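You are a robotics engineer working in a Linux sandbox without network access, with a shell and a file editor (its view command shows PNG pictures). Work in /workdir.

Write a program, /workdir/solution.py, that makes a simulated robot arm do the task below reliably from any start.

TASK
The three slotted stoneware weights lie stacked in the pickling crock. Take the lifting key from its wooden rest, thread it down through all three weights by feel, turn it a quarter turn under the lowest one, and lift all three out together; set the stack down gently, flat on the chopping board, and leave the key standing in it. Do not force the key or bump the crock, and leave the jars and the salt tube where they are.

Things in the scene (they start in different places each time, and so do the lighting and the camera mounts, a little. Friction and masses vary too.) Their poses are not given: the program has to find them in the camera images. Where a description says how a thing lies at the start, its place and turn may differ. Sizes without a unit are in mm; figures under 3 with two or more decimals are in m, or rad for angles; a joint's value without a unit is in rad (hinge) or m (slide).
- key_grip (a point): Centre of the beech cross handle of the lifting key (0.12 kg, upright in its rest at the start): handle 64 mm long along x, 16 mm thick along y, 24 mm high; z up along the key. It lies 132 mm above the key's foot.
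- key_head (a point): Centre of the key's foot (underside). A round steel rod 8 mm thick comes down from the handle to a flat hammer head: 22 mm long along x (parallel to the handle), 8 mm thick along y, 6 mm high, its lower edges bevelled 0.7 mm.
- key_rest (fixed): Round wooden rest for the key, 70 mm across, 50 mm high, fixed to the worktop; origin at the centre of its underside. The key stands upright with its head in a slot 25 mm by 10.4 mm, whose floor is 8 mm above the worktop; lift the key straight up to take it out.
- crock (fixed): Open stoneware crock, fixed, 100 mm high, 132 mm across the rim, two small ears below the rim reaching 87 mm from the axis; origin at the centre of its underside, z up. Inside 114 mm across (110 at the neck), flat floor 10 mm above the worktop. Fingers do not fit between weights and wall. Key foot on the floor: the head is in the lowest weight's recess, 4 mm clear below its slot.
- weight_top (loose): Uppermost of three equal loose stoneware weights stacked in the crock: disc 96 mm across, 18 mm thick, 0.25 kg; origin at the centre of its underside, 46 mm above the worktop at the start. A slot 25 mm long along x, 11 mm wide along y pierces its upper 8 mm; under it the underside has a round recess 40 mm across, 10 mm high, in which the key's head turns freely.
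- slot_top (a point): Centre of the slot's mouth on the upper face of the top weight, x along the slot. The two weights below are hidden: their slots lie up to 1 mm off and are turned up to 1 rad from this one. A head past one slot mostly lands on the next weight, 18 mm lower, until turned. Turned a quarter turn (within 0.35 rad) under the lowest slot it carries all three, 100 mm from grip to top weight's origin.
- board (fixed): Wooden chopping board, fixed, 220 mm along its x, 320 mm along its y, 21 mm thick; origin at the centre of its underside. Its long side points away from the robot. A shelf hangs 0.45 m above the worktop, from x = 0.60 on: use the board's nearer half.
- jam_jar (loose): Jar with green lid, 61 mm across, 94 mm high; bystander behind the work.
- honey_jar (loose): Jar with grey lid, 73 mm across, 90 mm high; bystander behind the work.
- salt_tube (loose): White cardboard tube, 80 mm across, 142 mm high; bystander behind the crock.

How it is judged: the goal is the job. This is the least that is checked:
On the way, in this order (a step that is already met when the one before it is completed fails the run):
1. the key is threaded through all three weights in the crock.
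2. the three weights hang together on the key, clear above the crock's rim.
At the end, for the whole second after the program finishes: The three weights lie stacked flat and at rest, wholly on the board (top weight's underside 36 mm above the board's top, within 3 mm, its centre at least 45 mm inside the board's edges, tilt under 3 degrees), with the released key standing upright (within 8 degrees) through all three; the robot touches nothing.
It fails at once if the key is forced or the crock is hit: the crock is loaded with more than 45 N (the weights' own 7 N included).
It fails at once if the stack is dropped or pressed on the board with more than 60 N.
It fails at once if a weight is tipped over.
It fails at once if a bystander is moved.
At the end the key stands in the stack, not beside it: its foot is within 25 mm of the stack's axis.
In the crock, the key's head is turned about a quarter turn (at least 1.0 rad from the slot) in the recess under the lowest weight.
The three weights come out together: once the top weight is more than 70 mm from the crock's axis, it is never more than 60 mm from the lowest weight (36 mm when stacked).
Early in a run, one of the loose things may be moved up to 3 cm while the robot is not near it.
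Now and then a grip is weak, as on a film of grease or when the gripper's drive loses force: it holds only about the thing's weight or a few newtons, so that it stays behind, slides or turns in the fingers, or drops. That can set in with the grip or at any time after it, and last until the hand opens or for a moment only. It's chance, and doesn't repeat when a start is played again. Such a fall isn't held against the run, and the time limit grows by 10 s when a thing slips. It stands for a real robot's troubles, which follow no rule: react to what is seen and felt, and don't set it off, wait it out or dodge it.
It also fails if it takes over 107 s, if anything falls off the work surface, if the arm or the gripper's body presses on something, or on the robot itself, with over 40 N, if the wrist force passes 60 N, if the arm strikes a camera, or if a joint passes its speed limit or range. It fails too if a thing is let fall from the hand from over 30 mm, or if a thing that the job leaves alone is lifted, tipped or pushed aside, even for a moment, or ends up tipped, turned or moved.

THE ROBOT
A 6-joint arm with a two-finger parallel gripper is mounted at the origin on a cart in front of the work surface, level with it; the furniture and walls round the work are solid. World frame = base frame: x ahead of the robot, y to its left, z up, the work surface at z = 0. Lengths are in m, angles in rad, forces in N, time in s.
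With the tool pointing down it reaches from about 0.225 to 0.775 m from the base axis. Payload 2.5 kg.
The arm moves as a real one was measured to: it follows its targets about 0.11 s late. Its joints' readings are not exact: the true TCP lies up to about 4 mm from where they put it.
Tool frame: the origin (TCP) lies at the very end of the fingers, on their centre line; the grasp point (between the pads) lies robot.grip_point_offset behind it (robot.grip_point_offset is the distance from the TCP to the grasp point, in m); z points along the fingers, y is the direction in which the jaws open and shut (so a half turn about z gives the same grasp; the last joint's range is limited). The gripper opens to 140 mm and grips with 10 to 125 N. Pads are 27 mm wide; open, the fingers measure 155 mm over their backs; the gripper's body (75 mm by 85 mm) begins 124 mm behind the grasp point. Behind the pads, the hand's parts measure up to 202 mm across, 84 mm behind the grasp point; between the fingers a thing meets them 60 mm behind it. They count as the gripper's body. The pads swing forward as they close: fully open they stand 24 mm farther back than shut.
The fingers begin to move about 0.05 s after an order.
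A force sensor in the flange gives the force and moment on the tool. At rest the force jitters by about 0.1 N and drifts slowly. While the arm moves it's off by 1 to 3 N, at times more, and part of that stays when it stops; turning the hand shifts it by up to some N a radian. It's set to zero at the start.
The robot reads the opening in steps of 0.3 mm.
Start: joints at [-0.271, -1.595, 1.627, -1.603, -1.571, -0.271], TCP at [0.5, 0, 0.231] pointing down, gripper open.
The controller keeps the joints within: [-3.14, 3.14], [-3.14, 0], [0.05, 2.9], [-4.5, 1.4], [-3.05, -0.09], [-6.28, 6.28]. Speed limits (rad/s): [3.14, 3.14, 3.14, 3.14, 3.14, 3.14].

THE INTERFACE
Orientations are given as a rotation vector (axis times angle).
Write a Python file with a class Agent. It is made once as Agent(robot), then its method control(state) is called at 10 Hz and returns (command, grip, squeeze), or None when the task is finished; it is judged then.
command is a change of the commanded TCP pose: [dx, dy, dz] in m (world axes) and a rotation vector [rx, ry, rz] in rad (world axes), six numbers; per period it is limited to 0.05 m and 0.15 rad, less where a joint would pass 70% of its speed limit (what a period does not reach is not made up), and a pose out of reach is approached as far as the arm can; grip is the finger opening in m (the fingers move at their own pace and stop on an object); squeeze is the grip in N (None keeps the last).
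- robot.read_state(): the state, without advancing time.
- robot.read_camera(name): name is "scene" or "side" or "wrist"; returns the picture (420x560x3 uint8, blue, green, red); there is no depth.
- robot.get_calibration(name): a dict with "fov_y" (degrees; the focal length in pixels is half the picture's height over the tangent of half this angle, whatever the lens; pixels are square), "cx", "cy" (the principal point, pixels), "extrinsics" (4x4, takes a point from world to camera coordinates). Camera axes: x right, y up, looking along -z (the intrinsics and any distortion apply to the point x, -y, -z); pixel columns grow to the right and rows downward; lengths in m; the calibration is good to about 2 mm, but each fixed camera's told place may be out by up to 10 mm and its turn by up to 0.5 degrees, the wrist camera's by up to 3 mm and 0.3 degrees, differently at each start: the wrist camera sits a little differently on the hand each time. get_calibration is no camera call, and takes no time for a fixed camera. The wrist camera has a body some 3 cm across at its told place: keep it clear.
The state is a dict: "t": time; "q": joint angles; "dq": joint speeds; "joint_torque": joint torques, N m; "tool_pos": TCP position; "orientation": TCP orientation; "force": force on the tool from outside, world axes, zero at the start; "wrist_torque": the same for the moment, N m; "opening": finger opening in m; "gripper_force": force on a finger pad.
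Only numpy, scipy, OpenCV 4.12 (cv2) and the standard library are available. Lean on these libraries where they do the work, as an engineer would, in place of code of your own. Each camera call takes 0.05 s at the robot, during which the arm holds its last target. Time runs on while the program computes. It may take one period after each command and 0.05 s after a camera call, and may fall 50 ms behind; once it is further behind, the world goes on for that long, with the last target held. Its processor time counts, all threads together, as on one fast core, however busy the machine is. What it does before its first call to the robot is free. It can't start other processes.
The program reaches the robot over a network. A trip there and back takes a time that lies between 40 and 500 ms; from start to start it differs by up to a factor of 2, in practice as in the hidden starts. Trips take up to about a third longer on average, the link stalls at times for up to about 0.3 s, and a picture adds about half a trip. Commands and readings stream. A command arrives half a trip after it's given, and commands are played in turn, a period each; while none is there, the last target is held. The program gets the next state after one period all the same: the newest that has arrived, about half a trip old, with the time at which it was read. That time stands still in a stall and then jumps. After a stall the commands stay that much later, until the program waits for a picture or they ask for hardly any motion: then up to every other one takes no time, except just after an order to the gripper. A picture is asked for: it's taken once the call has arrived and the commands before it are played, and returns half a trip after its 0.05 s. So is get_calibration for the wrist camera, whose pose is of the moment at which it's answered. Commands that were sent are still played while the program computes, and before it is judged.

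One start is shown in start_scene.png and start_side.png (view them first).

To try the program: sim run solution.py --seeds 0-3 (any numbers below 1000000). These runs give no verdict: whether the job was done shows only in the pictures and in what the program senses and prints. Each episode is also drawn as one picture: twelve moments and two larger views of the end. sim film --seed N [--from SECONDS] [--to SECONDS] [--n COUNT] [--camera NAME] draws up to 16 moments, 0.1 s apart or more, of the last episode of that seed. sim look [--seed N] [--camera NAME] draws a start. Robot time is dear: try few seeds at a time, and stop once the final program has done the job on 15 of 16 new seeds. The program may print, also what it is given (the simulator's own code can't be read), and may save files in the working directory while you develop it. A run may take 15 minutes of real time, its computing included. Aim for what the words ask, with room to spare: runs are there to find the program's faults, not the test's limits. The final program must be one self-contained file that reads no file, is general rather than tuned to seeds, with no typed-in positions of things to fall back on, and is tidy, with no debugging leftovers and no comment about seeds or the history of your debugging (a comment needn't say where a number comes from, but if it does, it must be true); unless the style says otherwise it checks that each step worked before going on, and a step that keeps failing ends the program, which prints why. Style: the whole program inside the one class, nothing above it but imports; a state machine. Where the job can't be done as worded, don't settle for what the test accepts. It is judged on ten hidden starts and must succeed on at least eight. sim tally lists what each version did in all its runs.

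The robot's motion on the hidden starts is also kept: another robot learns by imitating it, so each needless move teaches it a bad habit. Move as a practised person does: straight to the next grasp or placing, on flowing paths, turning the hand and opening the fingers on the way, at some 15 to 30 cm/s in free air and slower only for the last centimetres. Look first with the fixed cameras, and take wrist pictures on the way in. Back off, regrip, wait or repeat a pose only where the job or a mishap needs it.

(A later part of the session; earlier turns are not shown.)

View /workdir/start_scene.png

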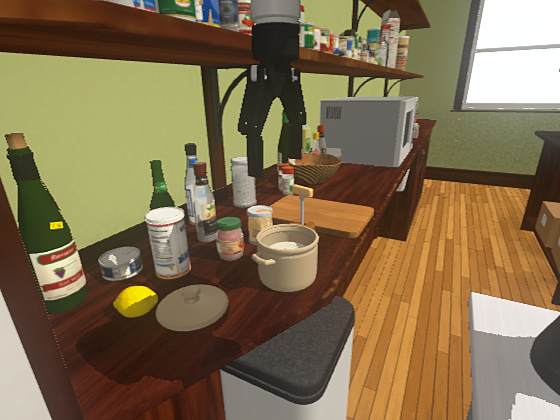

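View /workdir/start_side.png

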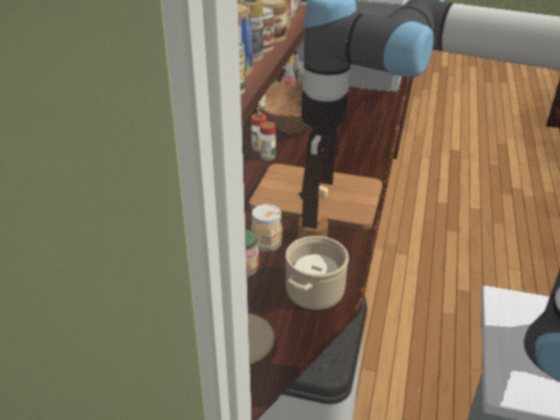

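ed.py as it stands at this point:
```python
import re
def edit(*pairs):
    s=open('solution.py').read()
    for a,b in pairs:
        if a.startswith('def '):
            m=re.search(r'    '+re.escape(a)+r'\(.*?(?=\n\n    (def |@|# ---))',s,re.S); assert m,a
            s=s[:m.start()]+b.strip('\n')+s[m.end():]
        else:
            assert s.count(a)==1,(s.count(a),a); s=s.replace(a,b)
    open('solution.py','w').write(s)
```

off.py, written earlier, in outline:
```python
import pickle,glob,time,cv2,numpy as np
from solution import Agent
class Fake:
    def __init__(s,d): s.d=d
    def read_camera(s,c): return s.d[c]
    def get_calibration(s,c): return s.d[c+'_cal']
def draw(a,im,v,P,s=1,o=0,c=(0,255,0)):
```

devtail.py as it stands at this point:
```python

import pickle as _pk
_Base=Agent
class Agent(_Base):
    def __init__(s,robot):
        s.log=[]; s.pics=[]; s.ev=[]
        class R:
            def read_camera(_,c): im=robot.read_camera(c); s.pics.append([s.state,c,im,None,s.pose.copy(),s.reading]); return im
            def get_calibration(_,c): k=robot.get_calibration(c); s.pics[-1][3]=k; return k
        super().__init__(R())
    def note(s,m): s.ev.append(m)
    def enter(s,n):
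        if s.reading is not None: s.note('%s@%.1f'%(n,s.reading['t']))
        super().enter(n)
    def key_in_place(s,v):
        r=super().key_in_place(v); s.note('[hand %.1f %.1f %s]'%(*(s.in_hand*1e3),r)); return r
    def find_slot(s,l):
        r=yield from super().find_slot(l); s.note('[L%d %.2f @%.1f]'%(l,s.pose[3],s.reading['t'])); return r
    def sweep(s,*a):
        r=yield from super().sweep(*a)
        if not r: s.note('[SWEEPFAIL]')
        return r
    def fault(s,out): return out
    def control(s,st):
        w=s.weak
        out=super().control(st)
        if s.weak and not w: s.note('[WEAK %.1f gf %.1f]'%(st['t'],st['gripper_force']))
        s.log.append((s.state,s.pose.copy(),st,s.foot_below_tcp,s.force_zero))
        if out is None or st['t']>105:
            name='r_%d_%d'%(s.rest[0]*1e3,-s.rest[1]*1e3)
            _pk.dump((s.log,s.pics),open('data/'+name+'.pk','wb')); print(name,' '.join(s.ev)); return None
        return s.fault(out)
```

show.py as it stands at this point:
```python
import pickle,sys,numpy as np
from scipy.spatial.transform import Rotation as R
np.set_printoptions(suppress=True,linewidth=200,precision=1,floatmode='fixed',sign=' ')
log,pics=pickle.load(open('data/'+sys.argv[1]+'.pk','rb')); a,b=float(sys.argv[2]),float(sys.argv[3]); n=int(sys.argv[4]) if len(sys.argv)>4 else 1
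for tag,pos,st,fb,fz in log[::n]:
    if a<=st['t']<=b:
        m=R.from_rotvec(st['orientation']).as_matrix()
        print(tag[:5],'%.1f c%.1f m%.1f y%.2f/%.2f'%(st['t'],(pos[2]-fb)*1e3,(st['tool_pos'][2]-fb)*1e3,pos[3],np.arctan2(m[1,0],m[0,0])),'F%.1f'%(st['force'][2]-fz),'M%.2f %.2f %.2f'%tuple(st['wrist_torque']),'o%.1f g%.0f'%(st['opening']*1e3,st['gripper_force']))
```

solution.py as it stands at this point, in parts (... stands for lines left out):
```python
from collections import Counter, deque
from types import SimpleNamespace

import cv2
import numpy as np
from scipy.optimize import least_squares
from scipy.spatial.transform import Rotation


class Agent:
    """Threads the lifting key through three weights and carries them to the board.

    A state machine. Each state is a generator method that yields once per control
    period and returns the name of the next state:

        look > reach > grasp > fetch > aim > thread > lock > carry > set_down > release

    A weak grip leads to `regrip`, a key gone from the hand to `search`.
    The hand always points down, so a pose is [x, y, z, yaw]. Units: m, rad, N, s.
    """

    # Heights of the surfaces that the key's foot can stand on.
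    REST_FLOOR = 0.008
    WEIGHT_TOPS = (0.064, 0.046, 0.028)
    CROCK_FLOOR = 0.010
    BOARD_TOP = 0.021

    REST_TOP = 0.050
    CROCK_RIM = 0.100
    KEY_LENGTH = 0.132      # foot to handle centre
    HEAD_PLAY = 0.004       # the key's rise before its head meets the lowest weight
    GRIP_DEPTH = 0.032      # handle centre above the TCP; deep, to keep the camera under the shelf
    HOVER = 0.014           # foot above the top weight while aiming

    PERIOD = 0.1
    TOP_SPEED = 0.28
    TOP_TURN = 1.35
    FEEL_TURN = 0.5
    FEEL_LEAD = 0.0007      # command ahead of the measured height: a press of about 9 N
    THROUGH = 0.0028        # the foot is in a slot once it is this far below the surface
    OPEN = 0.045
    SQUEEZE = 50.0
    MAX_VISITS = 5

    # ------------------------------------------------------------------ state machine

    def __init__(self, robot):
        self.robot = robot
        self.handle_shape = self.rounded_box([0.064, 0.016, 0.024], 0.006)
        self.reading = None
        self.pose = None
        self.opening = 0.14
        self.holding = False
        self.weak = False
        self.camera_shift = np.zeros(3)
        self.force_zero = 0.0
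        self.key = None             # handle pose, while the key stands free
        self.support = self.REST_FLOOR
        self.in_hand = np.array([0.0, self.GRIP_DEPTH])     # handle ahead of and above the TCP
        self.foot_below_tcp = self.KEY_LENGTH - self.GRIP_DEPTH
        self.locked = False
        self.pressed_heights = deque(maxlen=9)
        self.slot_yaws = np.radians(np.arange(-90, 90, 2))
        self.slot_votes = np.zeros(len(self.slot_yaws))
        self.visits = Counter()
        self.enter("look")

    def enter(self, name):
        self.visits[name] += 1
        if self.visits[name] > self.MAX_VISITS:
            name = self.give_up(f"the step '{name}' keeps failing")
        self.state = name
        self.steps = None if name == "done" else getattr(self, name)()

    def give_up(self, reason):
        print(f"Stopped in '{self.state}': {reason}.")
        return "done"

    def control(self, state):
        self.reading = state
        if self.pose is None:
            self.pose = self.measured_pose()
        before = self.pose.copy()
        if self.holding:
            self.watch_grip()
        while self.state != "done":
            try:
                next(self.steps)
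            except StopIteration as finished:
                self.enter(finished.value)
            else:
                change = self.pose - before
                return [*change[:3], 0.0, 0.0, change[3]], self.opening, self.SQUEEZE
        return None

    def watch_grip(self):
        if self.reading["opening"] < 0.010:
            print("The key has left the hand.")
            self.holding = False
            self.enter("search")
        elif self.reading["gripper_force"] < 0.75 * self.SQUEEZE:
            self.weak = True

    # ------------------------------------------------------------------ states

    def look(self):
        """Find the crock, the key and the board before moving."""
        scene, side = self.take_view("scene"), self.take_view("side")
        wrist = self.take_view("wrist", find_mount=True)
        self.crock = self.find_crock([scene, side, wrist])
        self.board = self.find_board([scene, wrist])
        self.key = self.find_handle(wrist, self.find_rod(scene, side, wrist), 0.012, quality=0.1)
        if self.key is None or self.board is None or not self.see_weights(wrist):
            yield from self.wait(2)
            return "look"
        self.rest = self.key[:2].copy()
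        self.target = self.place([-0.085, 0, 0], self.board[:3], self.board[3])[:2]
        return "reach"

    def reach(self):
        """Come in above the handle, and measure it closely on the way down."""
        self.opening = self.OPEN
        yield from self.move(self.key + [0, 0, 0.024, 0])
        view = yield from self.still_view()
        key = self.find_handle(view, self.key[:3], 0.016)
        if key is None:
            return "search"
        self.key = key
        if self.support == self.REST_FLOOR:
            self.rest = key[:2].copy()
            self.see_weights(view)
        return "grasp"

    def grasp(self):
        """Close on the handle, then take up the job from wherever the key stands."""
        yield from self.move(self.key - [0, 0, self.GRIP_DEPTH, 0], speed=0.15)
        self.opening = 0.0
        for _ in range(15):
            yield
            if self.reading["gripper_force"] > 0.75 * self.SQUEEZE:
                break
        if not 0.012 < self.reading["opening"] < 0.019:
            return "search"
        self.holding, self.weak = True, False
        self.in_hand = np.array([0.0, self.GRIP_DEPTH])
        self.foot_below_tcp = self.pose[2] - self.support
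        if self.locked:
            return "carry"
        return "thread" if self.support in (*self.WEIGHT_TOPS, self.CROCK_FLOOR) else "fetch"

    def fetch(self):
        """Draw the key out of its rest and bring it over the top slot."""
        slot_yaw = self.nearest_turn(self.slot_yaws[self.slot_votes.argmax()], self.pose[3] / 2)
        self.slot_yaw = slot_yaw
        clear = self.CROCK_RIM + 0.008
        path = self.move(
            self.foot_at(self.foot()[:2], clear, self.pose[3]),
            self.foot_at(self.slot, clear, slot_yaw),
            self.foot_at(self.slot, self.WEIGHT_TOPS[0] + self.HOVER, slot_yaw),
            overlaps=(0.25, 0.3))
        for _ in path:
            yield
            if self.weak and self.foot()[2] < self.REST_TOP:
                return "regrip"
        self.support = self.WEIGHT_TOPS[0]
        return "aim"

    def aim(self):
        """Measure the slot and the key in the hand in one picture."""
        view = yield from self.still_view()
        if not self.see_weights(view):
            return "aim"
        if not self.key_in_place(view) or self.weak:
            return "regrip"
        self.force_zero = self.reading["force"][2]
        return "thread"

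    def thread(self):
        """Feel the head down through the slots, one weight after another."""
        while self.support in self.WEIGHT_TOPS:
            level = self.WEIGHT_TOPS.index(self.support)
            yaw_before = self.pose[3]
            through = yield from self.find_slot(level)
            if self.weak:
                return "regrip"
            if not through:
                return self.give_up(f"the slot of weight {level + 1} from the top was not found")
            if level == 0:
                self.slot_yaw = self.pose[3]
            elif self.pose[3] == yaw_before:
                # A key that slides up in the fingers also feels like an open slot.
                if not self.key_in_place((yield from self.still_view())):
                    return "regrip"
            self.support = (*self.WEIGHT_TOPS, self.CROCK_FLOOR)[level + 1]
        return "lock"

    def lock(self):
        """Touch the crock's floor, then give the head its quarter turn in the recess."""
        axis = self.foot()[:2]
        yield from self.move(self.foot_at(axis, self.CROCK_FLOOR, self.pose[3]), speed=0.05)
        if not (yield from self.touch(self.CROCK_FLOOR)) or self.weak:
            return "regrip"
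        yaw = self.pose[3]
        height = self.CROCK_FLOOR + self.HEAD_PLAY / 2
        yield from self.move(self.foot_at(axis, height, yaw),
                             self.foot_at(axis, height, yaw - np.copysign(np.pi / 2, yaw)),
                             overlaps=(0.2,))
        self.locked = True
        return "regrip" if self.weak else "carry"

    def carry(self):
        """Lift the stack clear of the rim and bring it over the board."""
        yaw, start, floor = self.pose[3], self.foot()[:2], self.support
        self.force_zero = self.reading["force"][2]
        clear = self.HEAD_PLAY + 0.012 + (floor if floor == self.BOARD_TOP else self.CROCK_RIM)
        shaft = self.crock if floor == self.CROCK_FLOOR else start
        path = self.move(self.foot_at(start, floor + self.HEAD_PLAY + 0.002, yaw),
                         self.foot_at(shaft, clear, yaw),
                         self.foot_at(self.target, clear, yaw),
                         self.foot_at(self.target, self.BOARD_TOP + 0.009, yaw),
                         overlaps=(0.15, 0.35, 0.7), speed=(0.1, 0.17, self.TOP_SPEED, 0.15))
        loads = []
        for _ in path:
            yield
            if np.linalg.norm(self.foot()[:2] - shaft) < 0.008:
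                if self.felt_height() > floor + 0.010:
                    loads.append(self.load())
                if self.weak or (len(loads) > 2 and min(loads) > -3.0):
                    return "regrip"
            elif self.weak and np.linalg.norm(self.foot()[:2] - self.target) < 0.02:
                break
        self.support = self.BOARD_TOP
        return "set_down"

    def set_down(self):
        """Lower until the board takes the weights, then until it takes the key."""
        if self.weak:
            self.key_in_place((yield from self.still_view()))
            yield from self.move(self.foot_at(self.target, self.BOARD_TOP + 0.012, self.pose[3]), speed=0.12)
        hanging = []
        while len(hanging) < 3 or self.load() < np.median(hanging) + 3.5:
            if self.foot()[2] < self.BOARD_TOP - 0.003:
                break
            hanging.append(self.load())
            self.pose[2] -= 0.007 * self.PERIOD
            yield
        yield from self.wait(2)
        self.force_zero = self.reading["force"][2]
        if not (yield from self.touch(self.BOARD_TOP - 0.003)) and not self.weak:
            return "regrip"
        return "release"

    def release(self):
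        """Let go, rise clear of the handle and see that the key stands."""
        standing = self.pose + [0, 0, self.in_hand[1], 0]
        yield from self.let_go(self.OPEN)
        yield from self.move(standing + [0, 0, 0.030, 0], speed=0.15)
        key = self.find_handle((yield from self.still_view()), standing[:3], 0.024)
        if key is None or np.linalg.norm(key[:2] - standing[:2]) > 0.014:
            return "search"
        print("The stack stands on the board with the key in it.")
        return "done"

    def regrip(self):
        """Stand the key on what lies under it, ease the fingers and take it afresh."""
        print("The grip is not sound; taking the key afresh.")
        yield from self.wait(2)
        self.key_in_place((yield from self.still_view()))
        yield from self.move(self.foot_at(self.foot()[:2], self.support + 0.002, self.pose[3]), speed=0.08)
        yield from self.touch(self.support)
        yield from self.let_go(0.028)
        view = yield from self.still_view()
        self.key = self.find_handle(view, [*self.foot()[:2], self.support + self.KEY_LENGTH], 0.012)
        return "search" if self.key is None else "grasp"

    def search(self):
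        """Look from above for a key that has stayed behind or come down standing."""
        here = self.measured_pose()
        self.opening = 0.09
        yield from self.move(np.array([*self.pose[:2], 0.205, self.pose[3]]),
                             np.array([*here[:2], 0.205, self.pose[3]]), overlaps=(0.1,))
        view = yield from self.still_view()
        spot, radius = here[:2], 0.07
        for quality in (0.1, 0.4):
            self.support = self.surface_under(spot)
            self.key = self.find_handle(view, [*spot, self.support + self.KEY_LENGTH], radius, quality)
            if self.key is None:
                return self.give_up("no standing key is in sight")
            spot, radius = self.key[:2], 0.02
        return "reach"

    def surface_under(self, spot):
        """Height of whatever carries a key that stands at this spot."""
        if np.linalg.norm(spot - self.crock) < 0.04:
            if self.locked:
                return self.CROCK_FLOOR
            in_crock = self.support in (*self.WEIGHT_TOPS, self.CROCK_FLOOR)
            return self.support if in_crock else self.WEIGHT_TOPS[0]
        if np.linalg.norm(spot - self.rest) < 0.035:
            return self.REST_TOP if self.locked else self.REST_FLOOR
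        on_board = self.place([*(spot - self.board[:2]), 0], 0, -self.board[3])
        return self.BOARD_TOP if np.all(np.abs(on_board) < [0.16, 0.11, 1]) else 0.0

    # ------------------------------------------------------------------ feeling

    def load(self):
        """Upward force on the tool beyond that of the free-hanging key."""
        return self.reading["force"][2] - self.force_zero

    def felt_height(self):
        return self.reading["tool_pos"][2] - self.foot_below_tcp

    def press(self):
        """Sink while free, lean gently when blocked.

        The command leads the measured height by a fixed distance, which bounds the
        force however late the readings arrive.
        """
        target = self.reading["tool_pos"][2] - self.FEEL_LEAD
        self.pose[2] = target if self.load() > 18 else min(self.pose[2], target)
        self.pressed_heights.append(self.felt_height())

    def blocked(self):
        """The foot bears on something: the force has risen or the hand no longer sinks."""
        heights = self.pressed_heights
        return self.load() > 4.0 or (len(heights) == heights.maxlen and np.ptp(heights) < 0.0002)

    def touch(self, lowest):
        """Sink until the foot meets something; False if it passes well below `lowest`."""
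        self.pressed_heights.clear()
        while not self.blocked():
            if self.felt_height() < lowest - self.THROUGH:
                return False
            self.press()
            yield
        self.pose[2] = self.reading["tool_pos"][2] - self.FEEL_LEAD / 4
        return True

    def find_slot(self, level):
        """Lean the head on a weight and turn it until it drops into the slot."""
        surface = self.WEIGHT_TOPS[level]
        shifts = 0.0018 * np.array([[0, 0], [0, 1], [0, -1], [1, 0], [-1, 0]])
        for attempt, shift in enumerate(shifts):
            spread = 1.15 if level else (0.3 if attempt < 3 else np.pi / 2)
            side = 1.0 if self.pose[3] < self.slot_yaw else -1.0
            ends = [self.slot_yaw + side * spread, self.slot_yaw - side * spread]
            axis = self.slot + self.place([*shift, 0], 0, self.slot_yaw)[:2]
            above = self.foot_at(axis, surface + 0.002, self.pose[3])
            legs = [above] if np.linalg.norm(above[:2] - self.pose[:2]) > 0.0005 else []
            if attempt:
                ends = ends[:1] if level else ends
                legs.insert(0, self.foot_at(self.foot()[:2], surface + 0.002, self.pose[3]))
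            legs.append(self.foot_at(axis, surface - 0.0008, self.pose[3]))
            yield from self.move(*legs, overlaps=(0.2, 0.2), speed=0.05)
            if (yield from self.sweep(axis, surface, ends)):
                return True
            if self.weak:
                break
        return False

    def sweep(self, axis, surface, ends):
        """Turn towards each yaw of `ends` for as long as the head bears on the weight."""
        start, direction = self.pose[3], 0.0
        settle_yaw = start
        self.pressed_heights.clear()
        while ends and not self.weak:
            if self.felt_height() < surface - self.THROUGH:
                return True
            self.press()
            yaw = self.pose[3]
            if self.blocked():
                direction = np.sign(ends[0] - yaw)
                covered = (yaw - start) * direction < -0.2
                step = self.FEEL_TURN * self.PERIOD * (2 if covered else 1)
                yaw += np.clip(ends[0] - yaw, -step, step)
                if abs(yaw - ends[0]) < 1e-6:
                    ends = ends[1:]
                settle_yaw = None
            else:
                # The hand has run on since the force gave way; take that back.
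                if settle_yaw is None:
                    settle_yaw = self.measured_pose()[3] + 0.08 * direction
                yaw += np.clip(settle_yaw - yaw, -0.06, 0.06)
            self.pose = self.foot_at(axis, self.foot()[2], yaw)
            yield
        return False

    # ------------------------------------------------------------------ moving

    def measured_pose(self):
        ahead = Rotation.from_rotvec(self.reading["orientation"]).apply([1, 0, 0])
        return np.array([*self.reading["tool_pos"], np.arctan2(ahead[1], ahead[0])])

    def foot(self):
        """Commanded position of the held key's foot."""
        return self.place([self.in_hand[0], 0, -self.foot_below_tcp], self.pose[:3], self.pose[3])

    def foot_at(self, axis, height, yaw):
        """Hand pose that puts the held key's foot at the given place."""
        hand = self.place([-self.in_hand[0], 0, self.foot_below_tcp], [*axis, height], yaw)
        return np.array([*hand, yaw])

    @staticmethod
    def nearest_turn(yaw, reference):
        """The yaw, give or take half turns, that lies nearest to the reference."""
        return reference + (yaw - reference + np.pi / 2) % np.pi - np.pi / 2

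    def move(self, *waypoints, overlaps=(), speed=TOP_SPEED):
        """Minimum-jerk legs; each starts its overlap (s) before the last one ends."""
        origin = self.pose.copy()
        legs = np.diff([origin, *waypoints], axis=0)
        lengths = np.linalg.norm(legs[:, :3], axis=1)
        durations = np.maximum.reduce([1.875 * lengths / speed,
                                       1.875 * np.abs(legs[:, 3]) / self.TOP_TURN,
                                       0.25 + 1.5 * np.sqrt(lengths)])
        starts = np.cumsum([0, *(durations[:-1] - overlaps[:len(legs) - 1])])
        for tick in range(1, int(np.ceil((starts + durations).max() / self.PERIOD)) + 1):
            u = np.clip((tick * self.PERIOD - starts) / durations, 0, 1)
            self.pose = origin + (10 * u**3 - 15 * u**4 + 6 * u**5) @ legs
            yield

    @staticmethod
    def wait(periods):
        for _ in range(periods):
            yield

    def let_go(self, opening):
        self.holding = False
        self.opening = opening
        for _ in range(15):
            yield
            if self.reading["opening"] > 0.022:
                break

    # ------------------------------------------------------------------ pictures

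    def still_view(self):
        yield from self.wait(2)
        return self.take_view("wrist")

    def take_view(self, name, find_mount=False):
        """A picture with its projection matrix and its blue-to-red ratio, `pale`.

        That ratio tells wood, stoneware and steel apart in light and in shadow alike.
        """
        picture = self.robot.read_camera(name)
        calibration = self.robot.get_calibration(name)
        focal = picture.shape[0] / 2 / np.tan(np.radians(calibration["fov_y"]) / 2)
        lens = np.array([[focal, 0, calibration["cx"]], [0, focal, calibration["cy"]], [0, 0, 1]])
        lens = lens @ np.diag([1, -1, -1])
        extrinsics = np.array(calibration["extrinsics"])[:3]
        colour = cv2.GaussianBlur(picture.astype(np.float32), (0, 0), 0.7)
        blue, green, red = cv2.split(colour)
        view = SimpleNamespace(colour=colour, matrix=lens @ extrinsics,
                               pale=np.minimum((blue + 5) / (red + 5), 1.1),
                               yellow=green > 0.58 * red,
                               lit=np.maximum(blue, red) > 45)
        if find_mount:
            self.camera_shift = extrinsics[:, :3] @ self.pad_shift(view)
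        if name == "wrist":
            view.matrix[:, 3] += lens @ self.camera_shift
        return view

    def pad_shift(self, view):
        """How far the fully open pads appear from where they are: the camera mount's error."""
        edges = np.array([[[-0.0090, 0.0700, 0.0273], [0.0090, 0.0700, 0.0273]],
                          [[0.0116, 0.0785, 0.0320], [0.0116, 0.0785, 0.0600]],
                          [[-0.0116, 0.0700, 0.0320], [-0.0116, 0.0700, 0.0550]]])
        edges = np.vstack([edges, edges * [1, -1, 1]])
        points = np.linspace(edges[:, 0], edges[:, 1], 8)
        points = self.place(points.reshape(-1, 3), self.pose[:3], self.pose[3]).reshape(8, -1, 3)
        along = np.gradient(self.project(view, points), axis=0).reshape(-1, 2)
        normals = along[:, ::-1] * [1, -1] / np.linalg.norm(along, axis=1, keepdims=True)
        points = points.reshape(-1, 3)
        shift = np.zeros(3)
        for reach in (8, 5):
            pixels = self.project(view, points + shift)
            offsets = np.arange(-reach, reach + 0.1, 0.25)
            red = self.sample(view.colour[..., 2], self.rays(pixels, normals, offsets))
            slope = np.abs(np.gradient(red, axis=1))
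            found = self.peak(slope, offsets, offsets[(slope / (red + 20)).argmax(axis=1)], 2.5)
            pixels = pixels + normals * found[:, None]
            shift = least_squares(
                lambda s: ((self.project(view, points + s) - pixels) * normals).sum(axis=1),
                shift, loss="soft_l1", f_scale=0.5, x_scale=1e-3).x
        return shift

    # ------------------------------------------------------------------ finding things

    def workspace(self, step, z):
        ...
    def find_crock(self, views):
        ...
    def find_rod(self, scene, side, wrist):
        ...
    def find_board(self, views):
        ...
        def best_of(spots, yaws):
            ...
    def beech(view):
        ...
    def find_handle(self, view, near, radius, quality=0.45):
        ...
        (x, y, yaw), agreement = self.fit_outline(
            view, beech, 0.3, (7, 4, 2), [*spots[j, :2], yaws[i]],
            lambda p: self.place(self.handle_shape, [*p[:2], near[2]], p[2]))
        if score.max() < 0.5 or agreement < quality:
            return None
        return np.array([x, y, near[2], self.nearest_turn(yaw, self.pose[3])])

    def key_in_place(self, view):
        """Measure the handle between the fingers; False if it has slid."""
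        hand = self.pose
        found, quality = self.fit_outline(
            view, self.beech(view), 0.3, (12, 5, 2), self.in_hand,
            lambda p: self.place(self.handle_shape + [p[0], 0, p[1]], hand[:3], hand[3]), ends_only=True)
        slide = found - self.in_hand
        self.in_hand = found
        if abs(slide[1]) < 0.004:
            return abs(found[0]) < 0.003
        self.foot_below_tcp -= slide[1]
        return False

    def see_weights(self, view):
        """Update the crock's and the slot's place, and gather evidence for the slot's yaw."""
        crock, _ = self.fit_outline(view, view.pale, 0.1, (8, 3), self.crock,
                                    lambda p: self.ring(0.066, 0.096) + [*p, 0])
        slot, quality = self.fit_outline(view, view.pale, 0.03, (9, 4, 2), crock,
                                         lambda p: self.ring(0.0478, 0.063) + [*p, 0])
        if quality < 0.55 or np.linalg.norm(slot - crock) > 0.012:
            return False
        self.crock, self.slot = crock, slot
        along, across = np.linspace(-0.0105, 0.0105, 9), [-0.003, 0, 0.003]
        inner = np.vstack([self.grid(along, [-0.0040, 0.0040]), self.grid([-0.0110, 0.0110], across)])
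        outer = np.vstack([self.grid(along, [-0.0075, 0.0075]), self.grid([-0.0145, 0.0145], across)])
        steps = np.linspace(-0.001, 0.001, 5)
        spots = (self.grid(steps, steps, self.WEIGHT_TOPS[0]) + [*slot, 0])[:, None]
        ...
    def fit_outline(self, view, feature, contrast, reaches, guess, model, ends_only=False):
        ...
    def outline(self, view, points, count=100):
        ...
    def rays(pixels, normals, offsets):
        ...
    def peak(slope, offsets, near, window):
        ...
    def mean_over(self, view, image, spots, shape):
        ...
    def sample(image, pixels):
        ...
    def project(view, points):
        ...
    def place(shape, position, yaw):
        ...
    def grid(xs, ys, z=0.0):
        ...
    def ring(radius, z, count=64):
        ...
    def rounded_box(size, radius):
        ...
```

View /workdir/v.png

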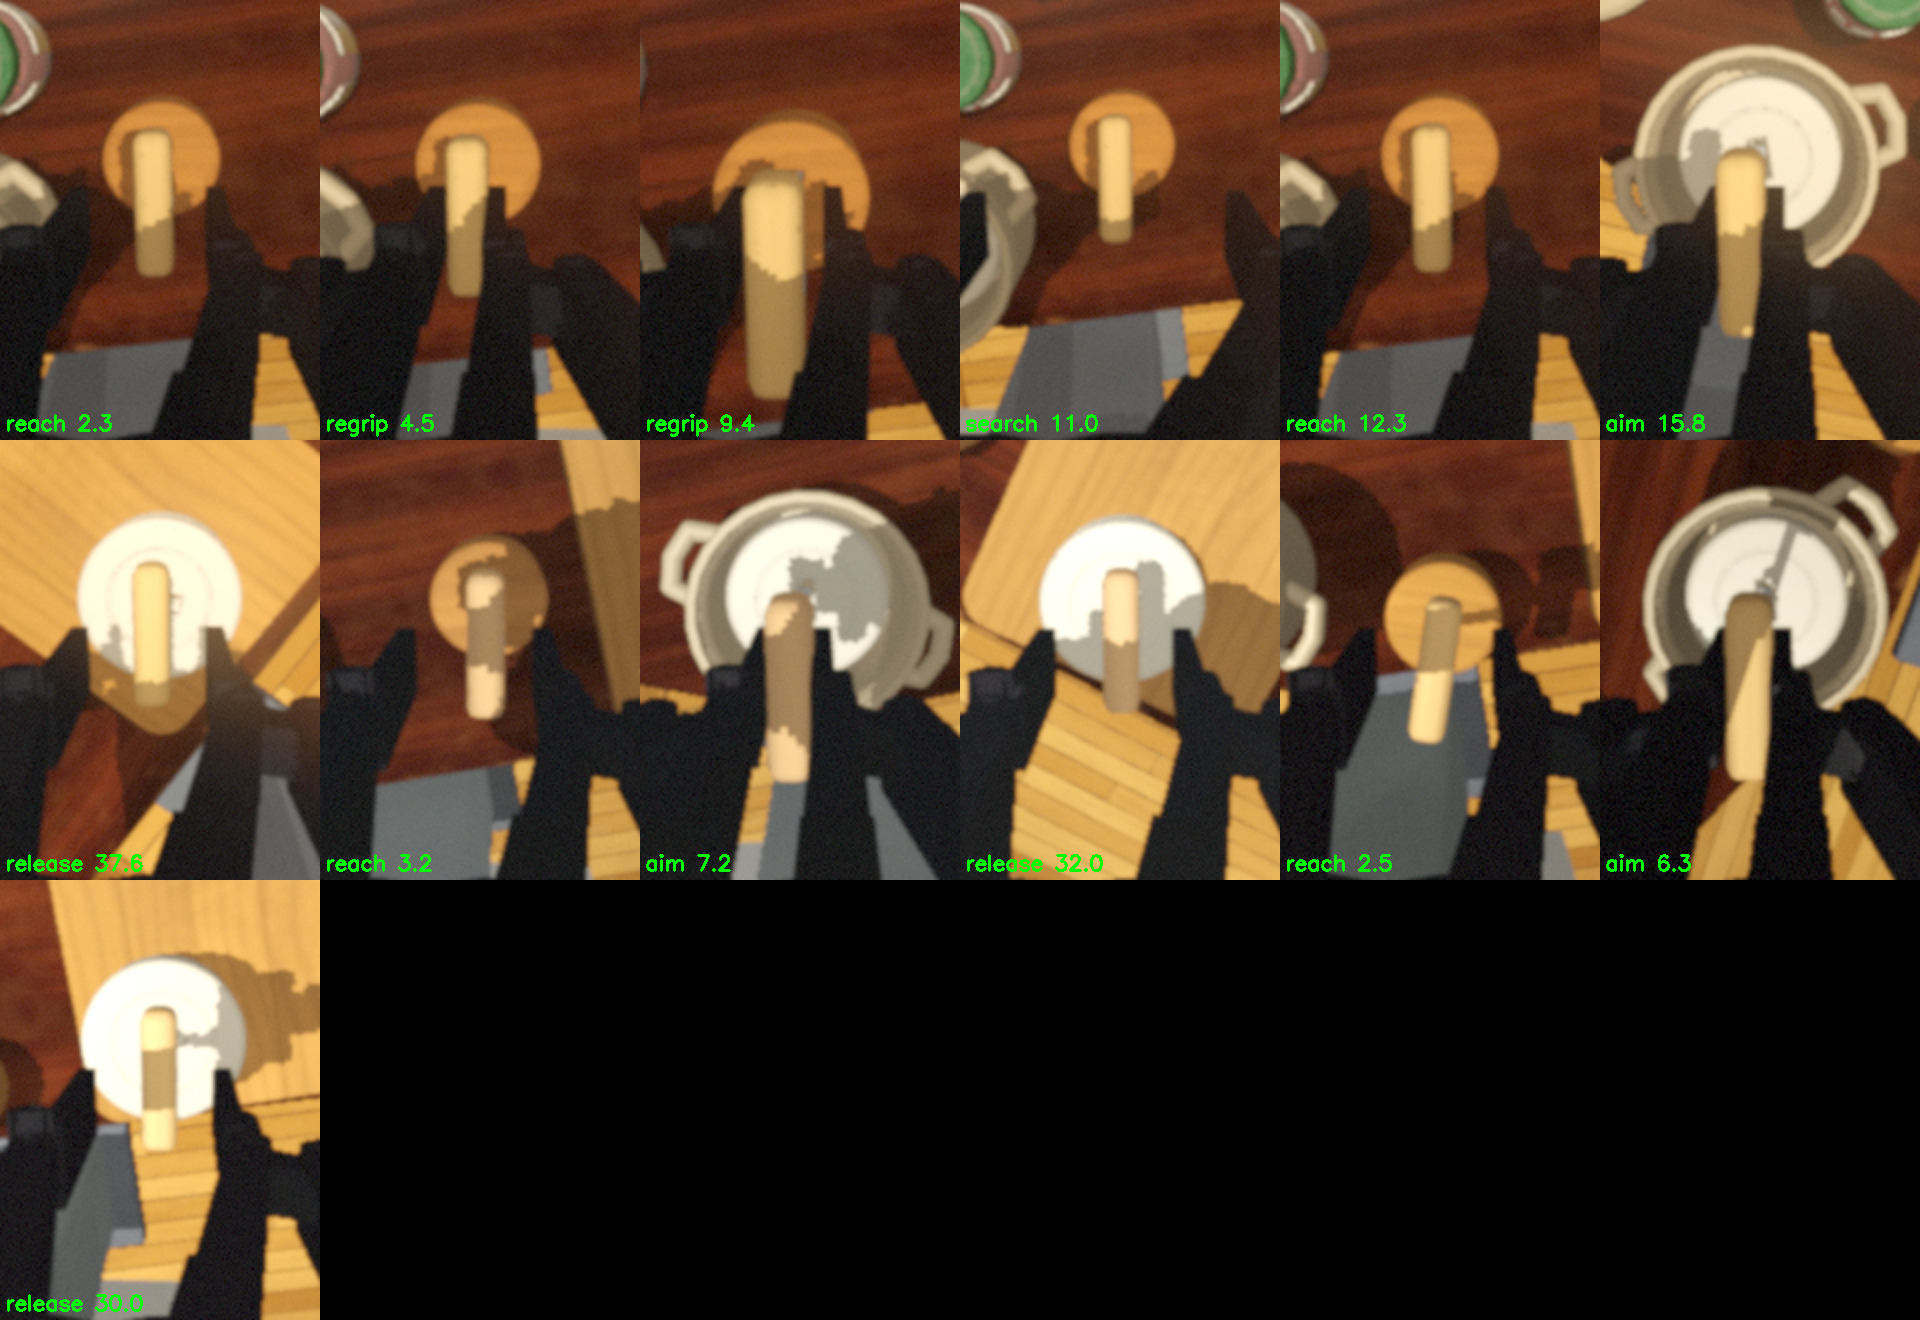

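```bash
cd /workdir; cat > e2.py <<'E'
from ed import edit
s=open('solution.py').read()
i=s.index('    # ------------------------------------------------------------------ pictures')
head='''from collections import Counter, deque
from types import SimpleNamespace

import cv2
import numpy as np
from scipy.optimize import least_squares
from scipy.spatial.transform import Rotation


class Agent:
    """Threads the lifting key through three weights and carries them to the board.

    A state machine. Each state is a generator method that yields once per control
    period and returns the name of the next state:

        look > reach > grasp > fetch > aim > thread > lock > carry > set_down > release

    A weak grip leads to `regrip`, a key gone from the hand to `search`; both rejoin
    the job where the key stands.

    A hand pose is [x, y, z, yaw, lean] of the point between the pads that takes the
    handle's centre; lean tilts the hand backwards about the jaws' axis, and the key
    stays upright. Units: m, rad, N, s.
    """

    # Heights of the surfaces that the key's foot can stand on.
    REST_FLOOR = 0.008
    REST_TOP = 0.050
    WEIGHT_TOPS = (0.064, 0.046, 0.028)
    CROCK_FLOOR = 0.010
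    CROCK_LEVELS = (*WEIGHT_TOPS, CROCK_FLOOR)
    BOARD_TOP = 0.021

    CROCK_RIM = 0.100
    KEY_LENGTH = 0.132      # foot to handle centre
    HEAD_PLAY = 0.004       # the key's rise before its head meets the lowest weight
    GRIP_DEPTH = 0.032      # handle centre behind the TCP; deep, to keep the camera under the shelf
    WRIST_MAX_X = 0.545     # beyond this the wrist comes too near the shelf
    WRIST_HEIGHT = 0.27     # the shelf's height above the handle, at the least

    PERIOD = 0.1
    TOP_SPEED = 0.28
    TOP_TURN = 1.35
    FEEL_TURN = 0.5
    SINK_LEAD = 0.0012      # command below the measured height while the foot is free
    PRESS_LEAD = 0.0006     # the same while it bears on something: about 8 N
    THROUGH = 0.002         # the foot is in a slot once it is this far below the surface
    OPEN = 0.045
    SQUEEZE = 50.0
    HARD_SQUEEZE = 120.0
    MAX_VISITS = 5

    # ------------------------------------------------------------------ state machine

    def __init__(self, robot):
        self.robot = robot
        self.handle_shape = self.rounded_box([0.064, 0.016, 0.024], 0.006)
        self.camera_shift = np.zeros(3)

        self.reading = None
        self.pose = None                    # commanded
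        self.opening = 0.14
        self.force_zero = 0.0
        self.pressed_heights = deque(maxlen=9)

        self.crock = self.rest = self.board = self.target = None
        self.slot = self.slot_yaw = None
        self.slot_yaws = np.radians(np.arange(-90, 90, 2))
        self.slot_votes = np.zeros(len(self.slot_yaws))

        self.key = None                     # [x, y, z, yaw] of the handle while the key stands free
        self.support = self.REST_FLOOR      # the surface the foot stands on or is bound for
        self.holding = self.weak = self.locked = False
        self.in_hand = np.zeros(2)          # the handle's offset, ahead and up, from its place
        self.height_doubt = 0.0
        self.failed_searches = 0

        self.visits = Counter()
        self.enter("look")

    def enter(self, name):
        self.visits[name] += 1
        if self.visits[name] > self.MAX_VISITS:
            name = self.give_up(f"the step '{name}' keeps failing")
        self.state = name
        self.steps = None if name == "done" else getattr(self, name)()

    def give_up(self, reason):
        print(f"Stopped in '{self.state}': {reason}.")
        return "done"

    def control(self, state):
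        self.reading = state
        if self.pose is None:
            self.pose = self.measured_pose()
        position, attitude = self.tool_frame(self.pose)
        if self.holding:
            self.watch_grip()
        while self.state != "done":
            try:
                next(self.steps)
            except StopIteration as finished:
                self.enter(finished.value)
            else:
                new_position, new_attitude = self.tool_frame(self.pose)
                command = [*(new_position - position), *(new_attitude * attitude.inv()).as_rotvec()]
                return command, self.opening, self.HARD_SQUEEZE if self.weak else self.SQUEEZE
        return None

    def watch_grip(self):
        if self.reading["opening"] < 0.010:
            print("The key has left the hand.")
            self.holding = self.weak = False
            self.enter("search")
        elif not self.gripping_firmly():
            self.weak = True

    def gripping_firmly(self):
        return self.reading["gripper_force"] > 0.75 * self.SQUEEZE

    # ------------------------------------------------------------------ states

    def look(self):
        """Find the crock, the key and the board before moving."""
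        scene, side = self.take_view("scene"), self.take_view("side")
        wrist = self.take_view("wrist", find_mount=True)
        self.crock = self.find_crock([scene, side, wrist])
        self.board = self.find_board([scene, wrist])
        self.key = self.find_handle(wrist, self.find_rod(scene, side, wrist), 0.012, quality=0.1)
        if self.key is None or self.board is None or not self.see_weights(wrist):
            yield from self.wait(2)
            return "look"
        self.rest = self.key[:2].copy()
        self.target = self.place([-0.080, 0, 0], self.board[:3], self.board[3])[:2]
        return "reach"

    def reach(self):
        """Come in above the handle, and measure it closely on the way down."""
        self.opening = self.OPEN
        x, y, z, yaw = self.key
        overhang = max(0.0, x - self.WRIST_MAX_X)
        lean = np.clip(overhang / (self.WRIST_HEIGHT * np.cos(yaw)), -0.22, 0.22)
        yield from self.move([x, y, z + self.GRIP_DEPTH + 0.024, yaw, lean])
        view = yield from self.still_view()
        key = self.find_handle(view, self.key[:3], 0.018)
        if key is None:
            return "search"
        self.key = key
        if self.support == self.REST_FLOOR:
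            self.rest = key[:2].copy()
            self.see_weights(view)
        return "grasp"

    def grasp(self):
        """Close on the handle, then take up the job from wherever the key stands."""
        yield from self.move([*self.key, self.pose[4]], speed=0.15)
        self.opening = 0.0
        for _ in range(12):
            yield
            if self.gripping_firmly():
                break
        if not 0.012 < self.reading["opening"] < 0.019:
            return "search"
        self.holding = True
        self.in_hand = np.zeros(2)
        if not self.gripping_firmly():
            return "regrip"
        if self.locked:
            return "carry"
        if self.support == self.WEIGHT_TOPS[0]:
            return "aim"
        return "thread" if self.support in self.CROCK_LEVELS else "fetch"

    def fetch(self):
        """Draw the key out of its rest and bring it over the top slot."""
        self.slot_yaw = self.nearest_turn(self.slot_yaws[self.slot_votes.argmax()], self.pose[3] / 3)
        start = self.foot()[:2]
        clear = self.CROCK_RIM + 0.008
        path = self.move(self.foot_at(start, clear, self.pose[3]),
                         self.foot_at(self.slot, clear, self.slot_yaw),
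                         self.foot_at(self.slot, self.WEIGHT_TOPS[0] + 0.014, self.slot_yaw),
                         overlaps=(0.35, 0.3), speed=(0.19, self.TOP_SPEED, 0.15))
        for _ in path:
            yield
            if self.weak and np.linalg.norm(self.foot()[:2] - start) < 0.0005:
                return "regrip"
        self.support = self.WEIGHT_TOPS[0]
        return "aim"

    def aim(self):
        """Measure the slot and the key in the hand in one picture."""
        view = yield from self.still_view()
        if not self.key_in_place(view) or self.weak:
            return "regrip"
        if not self.see_weights(view):
            return "aim"
        if self.foot()[2] > self.support + 0.005:
            self.force_zero = self.reading["force"][2]
        return "thread"

    def thread(self):
        """Feel the head down through the slots, one weight after another."""
        while self.support != self.CROCK_FLOOR:
            level = self.CROCK_LEVELS.index(self.support)
            yaw_before = self.pose[3]
            through = yield from self.find_slot(level)
            if self.weak:
                return "regrip"
            if not through:
                self.failed_searches += 1
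                if self.failed_searches > 1:
                    return self.give_up(f"the slot of weight {level + 1} from the top was not found")
                return "regrip"
            if level == 0:
                self.slot_yaw = self.pose[3]
            elif self.pose[3] == yaw_before:
                # A key that slides up in the fingers also feels like an open slot.
                if not self.key_in_place((yield from self.still_view())):
                    return "regrip"
            self.support = self.CROCK_LEVELS[level + 1]
        return "lock"

    def lock(self):
        """Touch the crock's floor, then give the head its quarter turn in the recess."""
        axis, yaw = self.foot()[:2], self.pose[3]
        yield from self.move(self.foot_at(axis, self.CROCK_FLOOR + self.height_doubt, yaw), speed=0.05)
        if not (yield from self.touch(self.CROCK_FLOOR)) or self.weak:
            return "regrip"
        height = self.felt_height() + self.HEAD_PLAY / 2
        yield from self.move(self.foot_at(axis, height, yaw),
                             self.foot_at(axis, height, yaw - np.copysign(np.pi / 2, yaw)),
                             overlaps=(0.2,))
        self.locked = True
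        return "regrip" if self.weak else "carry"

    def carry(self):
        """Lift the stack clear of the rim and bring it over the board."""
        yaw, start, floor = self.pose[3], self.foot()[:2], self.support
        self.force_zero = self.reading["force"][2]
        clear = self.HEAD_PLAY + 0.012 + (floor if floor == self.BOARD_TOP else self.CROCK_RIM)
        shaft = self.crock if floor == self.CROCK_FLOOR else start
        path = self.move(self.foot_at(start, floor + self.HEAD_PLAY + 0.002, yaw),
                         self.foot_at(shaft, clear, yaw),
                         self.foot_at(self.target, clear, yaw),
                         self.foot_at(self.target, self.BOARD_TOP + 0.009, yaw),
                         overlaps=(0.15, 0.35, 0.7), speed=(0.1, 0.17, self.TOP_SPEED, 0.15))
        loads = []
        for _ in path:
            yield
            if np.linalg.norm(self.foot()[:2] - shaft) < 0.008:
                if self.felt_height() > floor + 0.010:
                    loads.append(self.load())
                if self.weak or (len(loads) > 2 and min(loads) > -3.0):
                    return "regrip"
            elif self.weak and np.linalg.norm(self.foot()[:2] - self.target) < 0.02:
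                break
        self.support = self.BOARD_TOP
        return "set_down"

    def set_down(self):
        """Lower until the board takes the weights, then until it takes the key."""
        if self.weak:
            self.key_in_place((yield from self.still_view()))
            yield from self.move(self.foot_at(self.target, self.BOARD_TOP + 0.012, self.pose[3]), speed=0.12)
        hanging = []
        while len(hanging) < 3 or self.load() < np.median(hanging) + 3.5:
            if self.foot()[2] < self.BOARD_TOP - 0.002:
                break
            hanging.append(self.load())
            self.pose[2] -= 0.007 * self.PERIOD
            yield
        yield from self.wait(2)
        self.force_zero = self.reading["force"][2]
        if not (yield from self.touch(self.BOARD_TOP - 0.003)) and not self.weak:
            return "regrip"
        return "release"

    def release(self):
        """Let go, rise clear of the handle and see that the key stands."""
        handle = np.array([*self.foot()[:2], self.BOARD_TOP + self.KEY_LENGTH])
        yield from self.let_go(self.OPEN)
        yield from self.move([*handle[:2], handle[2] + self.GRIP_DEPTH + 0.030, *self.pose[3:]], speed=0.15)
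        key = self.find_handle((yield from self.still_view()), handle, 0.024)
        if key is None or np.linalg.norm(key[:2] - handle[:2]) > 0.014:
            return "search"
        print("The stack stands on the board with the key in it.")
        return "done"

    def regrip(self):
        """Stand the key on what lies under it, ease the fingers and find the handle anew."""
        print("Taking the key afresh.")
        self.key_in_place((yield from self.still_view()))
        axis = self.foot()[:2]
        if self.foot()[2] > self.support + 0.003:
            yield from self.move(self.foot_at(axis, self.support + 0.002, self.pose[3]), speed=0.08)
        if self.gripping_firmly():
            yield from self.touch(self.support)
        yield from self.let_go(0.030)
        view = yield from self.still_view()
        self.key_in_place(view)
        if self.support in self.WEIGHT_TOPS:
            # Once let go, the head may have dropped through a slot.
            self.support = min(self.CROCK_LEVELS, key=lambda level: abs(level - self.foot()[2]))
        self.key = self.find_handle(view, np.array([*axis, self.support + self.KEY_LENGTH]), 0.014, 0.3)
        if self.key is None:
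            return "search"
        # A key that leans on a pad is righted by closing over its foot.
        self.key = np.array([*self.foot()[:2], self.key[2], self.pose[3]])
        return "grasp"

    def search(self):
        """Look from above for a key that has stayed behind or come down standing."""
        spot = self.measured_pose()[:2]
        self.opening = 0.07
        height = max(self.pose[2], self.surface_under(spot) + self.KEY_LENGTH + self.GRIP_DEPTH + 0.024)
        yield from self.move([*self.pose[:2], height, *self.pose[3:]],
                             [*spot, height, *self.pose[3:]], overlaps=(0.2,))
        view = yield from self.still_view()
        for radius, quality in ((0.08, 0.0), (0.025, 0.4)):
            self.support = self.surface_under(spot)
            self.key = self.find_handle(view, np.array([*spot, self.support + self.KEY_LENGTH]), radius, quality)
            if self.key is None:
                return self.give_up("no standing key is in sight")
            spot = self.key[:2]
        return "reach"

    def surface_under(self, spot):
        """Height of whatever carries a key that stands at this spot."""
        if np.linalg.norm(spot - self.crock) < 0.04:
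            if self.locked:
                return self.CROCK_FLOOR
            return self.support if self.support in self.CROCK_LEVELS else self.WEIGHT_TOPS[0]
        if np.linalg.norm(spot - self.rest) < 0.035:
            return self.REST_TOP if self.locked else self.REST_FLOOR
        on_board = self.place([*(spot - self.board[:2]), 0], 0, -self.board[3])[:2]
        return self.BOARD_TOP if np.all(np.abs(on_board) < [0.16, 0.11]) else 0.0

    # ------------------------------------------------------------------ feeling

    def load(self):
        """Upward force on the tool since it was last zeroed."""
        return self.reading["force"][2] - self.force_zero

    def felt_height(self):
        """Measured height of the held key's foot."""
        return self.measured_pose()[2] + self.in_hand[1] - self.KEY_LENGTH

    def blocked(self):
        """The foot bears on something: the force has risen or the hand no longer sinks."""
        heights = self.pressed_heights
        return self.load() > 4.0 or (len(heights) == heights.maxlen and np.ptp(heights) < 0.0002)

    def passed(self, surface):
        return self.felt_height() < surface - self.THROUGH - self.height_doubt

    def press(self):
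        """Sink while free, bear gently when blocked.

        The command leads the measured height by a fixed distance, which bounds the
        force however late the readings arrive.
        """
        target = self.measured_pose()[2] - (self.PRESS_LEAD if self.blocked() else self.SINK_LEAD)
        self.pose[2] = target if self.load() > 12 else min(self.pose[2], target)
        self.pressed_heights.append(self.felt_height())

    def touch(self, surface):
        """Sink until the foot meets something; False if it passes the surface unopposed."""
        self.pressed_heights.clear()
        while not self.blocked():
            if self.passed(surface):
                return False
            self.press()
            yield
        self.pose[2] = self.measured_pose()[2]
        return True

    def find_slot(self, level):
        """Bear on a weight and turn until the head drops in; failing that, try a little aside."""
        surface = self.WEIGHT_TOPS[level]
        raised = surface + self.height_doubt + 0.002
        for attempt, shift in enumerate(0.0018 * np.array([[0, 0], [0, 1], [0, -1], [1, 0], [-1, 0]])):
            yaw = self.pose[3]
            spread = 1.15 if level else (0.3 if attempt < 3 else np.pi / 2)
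            side = 1.0 if yaw < self.slot_yaw else -1.0
            ends = [self.slot_yaw + side * spread, self.slot_yaw - side * spread]
            if abs(yaw - ends[1]) < 0.05:
                ends.pop()
            axis = self.slot + self.place([*shift, 0], 0, self.slot_yaw)[:2]
            legs = [self.foot_at(axis, surface + self.height_doubt, yaw)]
            if np.linalg.norm(axis - self.foot()[:2]) > 0.0005:
                legs.insert(0, self.foot_at(axis, raised, yaw))
                if self.foot()[2] < raised:
                    legs.insert(0, self.foot_at(self.foot()[:2], raised, yaw))
            yield from self.move(*legs, overlaps=(0.2, 0.2), speed=0.05)
            if (yield from self.sweep(axis, surface, ends)):
                self.slot = axis
                return True
            if self.weak:
                break
        return False

    def sweep(self, axis, surface, ends):
        """Turn towards each yaw of `ends` for as long as the head bears on the weight."""
        start = settle_yaw = self.pose[3]
        direction = 0.0
        self.pressed_heights.clear()
        while ends and not self.weak:
            if self.passed(surface):
                return True
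            self.press()
            yaw = self.pose[3]
            if self.blocked():
                direction = np.sign(ends[0] - yaw)
                tried = (yaw - start) * direction < -0.2
                step = self.FEEL_TURN * self.PERIOD * (2 if tried else 1)
                yaw += np.clip(ends[0] - yaw, -step, step)
                if abs(yaw - ends[0]) < 1e-6:
                    ends = ends[1:]
                settle_yaw = None
            else:
                # The hand has turned on since the force gave way; take that back.
                if settle_yaw is None:
                    settle_yaw = self.measured_pose()[3] + 0.08 * direction
                yaw += np.clip(settle_yaw - yaw, -0.06, 0.06)
            self.pose = self.foot_at(axis, self.foot()[2], yaw)
            yield
        return False

    # ------------------------------------------------------------------ moving

    def tool_frame(self, pose):
        """Position and attitude of the TCP for a hand pose."""
        attitude = Rotation.from_euler("xyz", [np.pi, -pose[4], pose[3]])
        return pose[:3] + attitude.apply([0, 0, self.GRIP_DEPTH]), attitude

    def measured_pose(self):
        ahead, _, along = Rotation.from_rotvec(self.reading["orientation"]).as_matrix().T
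        position = self.reading["tool_pos"] - self.GRIP_DEPTH * along
        return np.array([*position, np.arctan2(ahead[1], ahead[0]), np.arcsin(ahead[2])])

    def foot_offset(self):
        return np.array([self.in_hand[0], 0, self.in_hand[1] - self.KEY_LENGTH])

    def foot(self):
        """Commanded position of the held key's foot."""
        return self.place(self.foot_offset(), self.pose[:3], self.pose[3])

    def foot_at(self, axis, height, yaw):
        """Hand pose that puts the held key's foot at the given place."""
        return np.array([*self.place(-self.foot_offset(), [*axis, height], yaw), yaw, self.pose[4]])

    @staticmethod
    def nearest_turn(yaw, reference):
        """The yaw, give or take half turns, that lies nearest to the reference."""
        return reference + (yaw - reference + np.pi / 2) % np.pi - np.pi / 2

    def move(self, *waypoints, overlaps=(), speed=TOP_SPEED):
        """Minimum-jerk legs; each starts its overlap (s) before the last one ends."""
        origin = self.pose.copy()
        legs = np.diff([origin, *waypoints], axis=0)
        lengths = np.linalg.norm(legs[:, :3], axis=1)
        durations = np.maximum.reduce([1.875 * lengths / speed,
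                                       1.875 * np.linalg.norm(legs[:, 3:], axis=1) / self.TOP_TURN,
                                       0.25 + 1.5 * np.sqrt(lengths)])
        starts = np.cumsum([0, *np.maximum(0.1, durations[:-1] - overlaps[:len(legs) - 1])])
        for tick in range(1, int(np.ceil((starts + durations).max() / self.PERIOD)) + 1):
            u = np.clip((tick * self.PERIOD - starts) / durations, 0, 1)
            self.pose = origin + (10 * u**3 - 15 * u**4 + 6 * u**5) @ legs
            yield

    @staticmethod
    def wait(periods):
        for _ in range(periods):
            yield

    def let_go(self, opening):
        self.holding = self.weak = False
        self.opening = opening
        for _ in range(15):
            yield
            if self.reading["opening"] > 0.022:
                break

'''
open('solution.py','w').write(head+s[i:])
edit(
("        points = self.place(points.reshape(-1, 3), self.pose[:3], self.pose[3]).reshape(8, -1, 3)\n","        tcp, _ = self.tool_frame(self.pose)\n        points = self.place(points.reshape(-1, 3), tcp, self.pose[3]).reshape(8, -1, 3)\n"),
("def key_in_place",'''
    def key_in_place(self, view):
        """Measure the handle between the fingers; False if it has slid or is not seen."""
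        beech = self.beech(view)
        offsets = self.grid(np.arange(-0.014, 0.0141, 0.002), np.arange(-0.044, 0.036, 0.002))[:, [0, 2, 1]]
        spots = self.place(offsets, self.pose[:3], self.pose[3])
        inside = self.place([[0.027, 0, -0.004], [0.020, 0, 0], [0, 0, 0], [-0.022, 0, 0.008],
                             [-0.028, 0, 0.008]], 0, self.pose[3])
        beyond = self.place([[0.036, 0, -0.008], [-0.036, 0, 0.010]], 0, self.pose[3])
        score = self.mean_over(view, beech, spots, inside) - self.mean_over(view, beech, spots, beyond)
        (ahead, up), agreement = self.fit_outline(
            view, beech, 0.3, (6, 4, 2), offsets[score.argmax(), [0, 2]],
            lambda p: self.place(self.handle_shape + [p[0], 0, p[1]], self.pose[:3], self.pose[3]),
            ends_only=True)
        if score.max() < 0.5 or agreement < 0.4:
            return False
        # A small offset in height is as likely the arm's error as a slide: feel it out.
        slid = abs(up) > 0.0055
        self.in_hand = np.array([ahead, up if slid else 0.0])
        self.height_doubt = 0.002 if slid else max(0.0, abs(up) - 0.0015)
        return not slid and abs(ahead) < 0.0035
'''))
E
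python3 e2.py
sed -i "s/s.foot_below_tcp,/.132-s.in_hand[1],/; s/'\[hand %.1f %.1f %s\]'%(\*(s.in_hand\*1e3),r)/'[hand %.1f %.1f d%.1f %s]'%(*(s.in_hand*1e3),s.height_doubt*1e3,r)/" devtail.py
sed -i "s/(st\['tool_pos'\]\[2\]-fb)/(st['tool_pos'][2]-.032*m[2,2]-fb)/" show.py
cat > off2.py <<'E'
from off import *
for n in ('r_545_149','r_532_240','r_446_187'):
    log,pics=pickle.load(open('data/'+n+'.pk','rb')); d={'st':log[0][2]}
    for p in pics[:3]: d[p[1]]=p[2]; d[p[1]+'_cal']=p[3]
    a,r=start(d)
    for p in pics[3:]:
        d['wrist'],d['wrist_cal']=p[2:4]; v=a.take_view('wrist'); a.pose=np.array([*p[4],0])+[0,0,.032,0,0]
        if p[0] in('aim','regrip'): print(p[0],a.key_in_place(v),a.in_hand,a.height_doubt,a.pose[2]+a.in_hand[1], a.find_handle(v,np.array([*a.pose[:2],.14]),.014,.3))
E
python3 off2.py; cat solution.py devtail.py > dev.py; sim run dev.py --seeds 3-8
```

```text
regrip False [-0.002  -0.0395] 0.002 0.13475783178503548 [ 0.5449 -0.1485  0.14   -0.132 ]
regrip False [0.0005 0.0339] 0.002 0.1394589585108988 [ 0.5463 -0.1501  0.14   -0.0852]
aim True [0.001 0.   ] 0.0 0.21000000000000005 None
aim True [-0.0003  0.    ] 0.0 0.21 [ 0.4938 -0.0357  0.14   -0.2   ]
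aim True [-0.0001  0.    ] 0.0 0.21 [ 0.4937 -0.0304  0.14   -1.4055]
seed 3: ran (9.72 s, 0.28 s of it while the program computed)
  peaks (forces smoothed over 0.04 s; joint_speed as a share of its limit): {'wrist_N': 2.38, 'joint_speed': 0.23}
  printed:
    Stopped in 'aim': the step 'aim' keeps failing.
    r_566_150 reach@0.0 grasp@2.2 fetch@3.8 aim@5.6 [hand 0.0 0.0 d1.0 True] aim@5.8 [hand 0.0 0.0 d0.9 True] aim@6.4 [hand 0.0 0.0 d0.0 True] aim@6.9 [hand -0.0 0.0 d1.0 True] aim@7.4 [hand 0.0 0.0 d0.0 True] aim@8.0
seed 4: ran (29.3 s, 0.38 s of it while the program computed)
  peaks (forces smoothed over 0.04 s; joint_speed as a share of its limit): {'wrist_N': 14.4, 'joint_speed': 0.55}
  printed:
    The stack stands on the board with the key in it.
    r_443_194 reach@0.0 grasp@2.7 fetch@4.3 aim@6.6 [hand 0.6 0.0 d0.0 True] thread@6.8 [L0 -1.15 @8.6] [L1 -0.74 @14.6] [L2 -1.18 @17.0] lock@17.0 carry@20.4 set_down@24.0 release@26.2 done@27.5
seed 5: ran (35.57 s, 0.41 s of it while the program computed)
  peaks (forces smoothed over 0.04 s; joint_speed as a share of its limit): {'wrist_N': 11.53, 'joint_speed': 0.42}
  printed:
    The stack stands on the board with the key in it.
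    r_478_201 reach@0.0 grasp@2.8 fetch@4.5 aim@6.6 [hand -0.1 0.0 d2.0 True] thread@6.8 [L0 -0.80 @9.8] [L1 -0.28 @17.4] [L2 -1.40 @22.3] lock@22.3 carry@26.1 set_down@29.9 release@32.2 done@33.5
seed 6: ran (13.32 s, 0.42 s of it while the program computed)
  peaks (forces smoothed over 0.04 s; joint_speed as a share of its limit): {'wrist_N': 45.53, 'joint_speed': 0.35}
  printed:
    Taking the key afresh.
    Stopped in 'search': no standing key is in sight.
    r_452_195 reach@0.0 grasp@3.0 fetch@4.8 aim@6.8 [hand 4.7 25.1 d2.0 False] regrip@7.0 [hand 4.7 25.0 d2.0 False] [hand 5.9 31.6 d2.0 False] search@9.7 done@11.2
seed 7: ran (30.79 s, 0.3 s of it while the program computed)
  peaks (forces smoothed over 0.04 s; joint_speed as a share of its limit): {'wrist_N': 12.45, 'joint_speed': 0.42}
  printed:
    The stack stands on the board with the key in it.
    r_486_172 reach@0.0 grasp@2.8 fetch@4.6 aim@6.6 [hand 0.3 0.0 d0.0 True] thread@6.8 [L0 0.38 @8.9] [L1 0.67 @15.3] [L2 0.00 @18.4] lock@18.4 carry@21.6 set_down@25.2 release@27.5 done@28.8
seed 8: stopped at 16.58 s: the force at the wrist passed 60 N (16.58 s, 0.41 s of it while the program computed)
  peaks (forces smoothed over 0.04 s; joint_speed as a share of its limit): {'wrist_N': 62.43, 'joint_speed': 0.3}
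  printed:
    Taking the key afresh.
    Taking the key afresh.
    Taking the key afresh.
seed 3 drawn, picture: /workdir/pics/film_33_3.png
seed 4 drawn, picture: /workdir/pics/film_33_4.png
seed 5 drawn, picture: /workdir/pics/film_33_5.png
seed 6 drawn, picture: /workdir/pics/film_33_6.png
seed 7 drawn, picture: /workdir/pics/film_33_7.png
seed 8 drawn, picture: /workdir/pics/film_33_8.png
6 run
```

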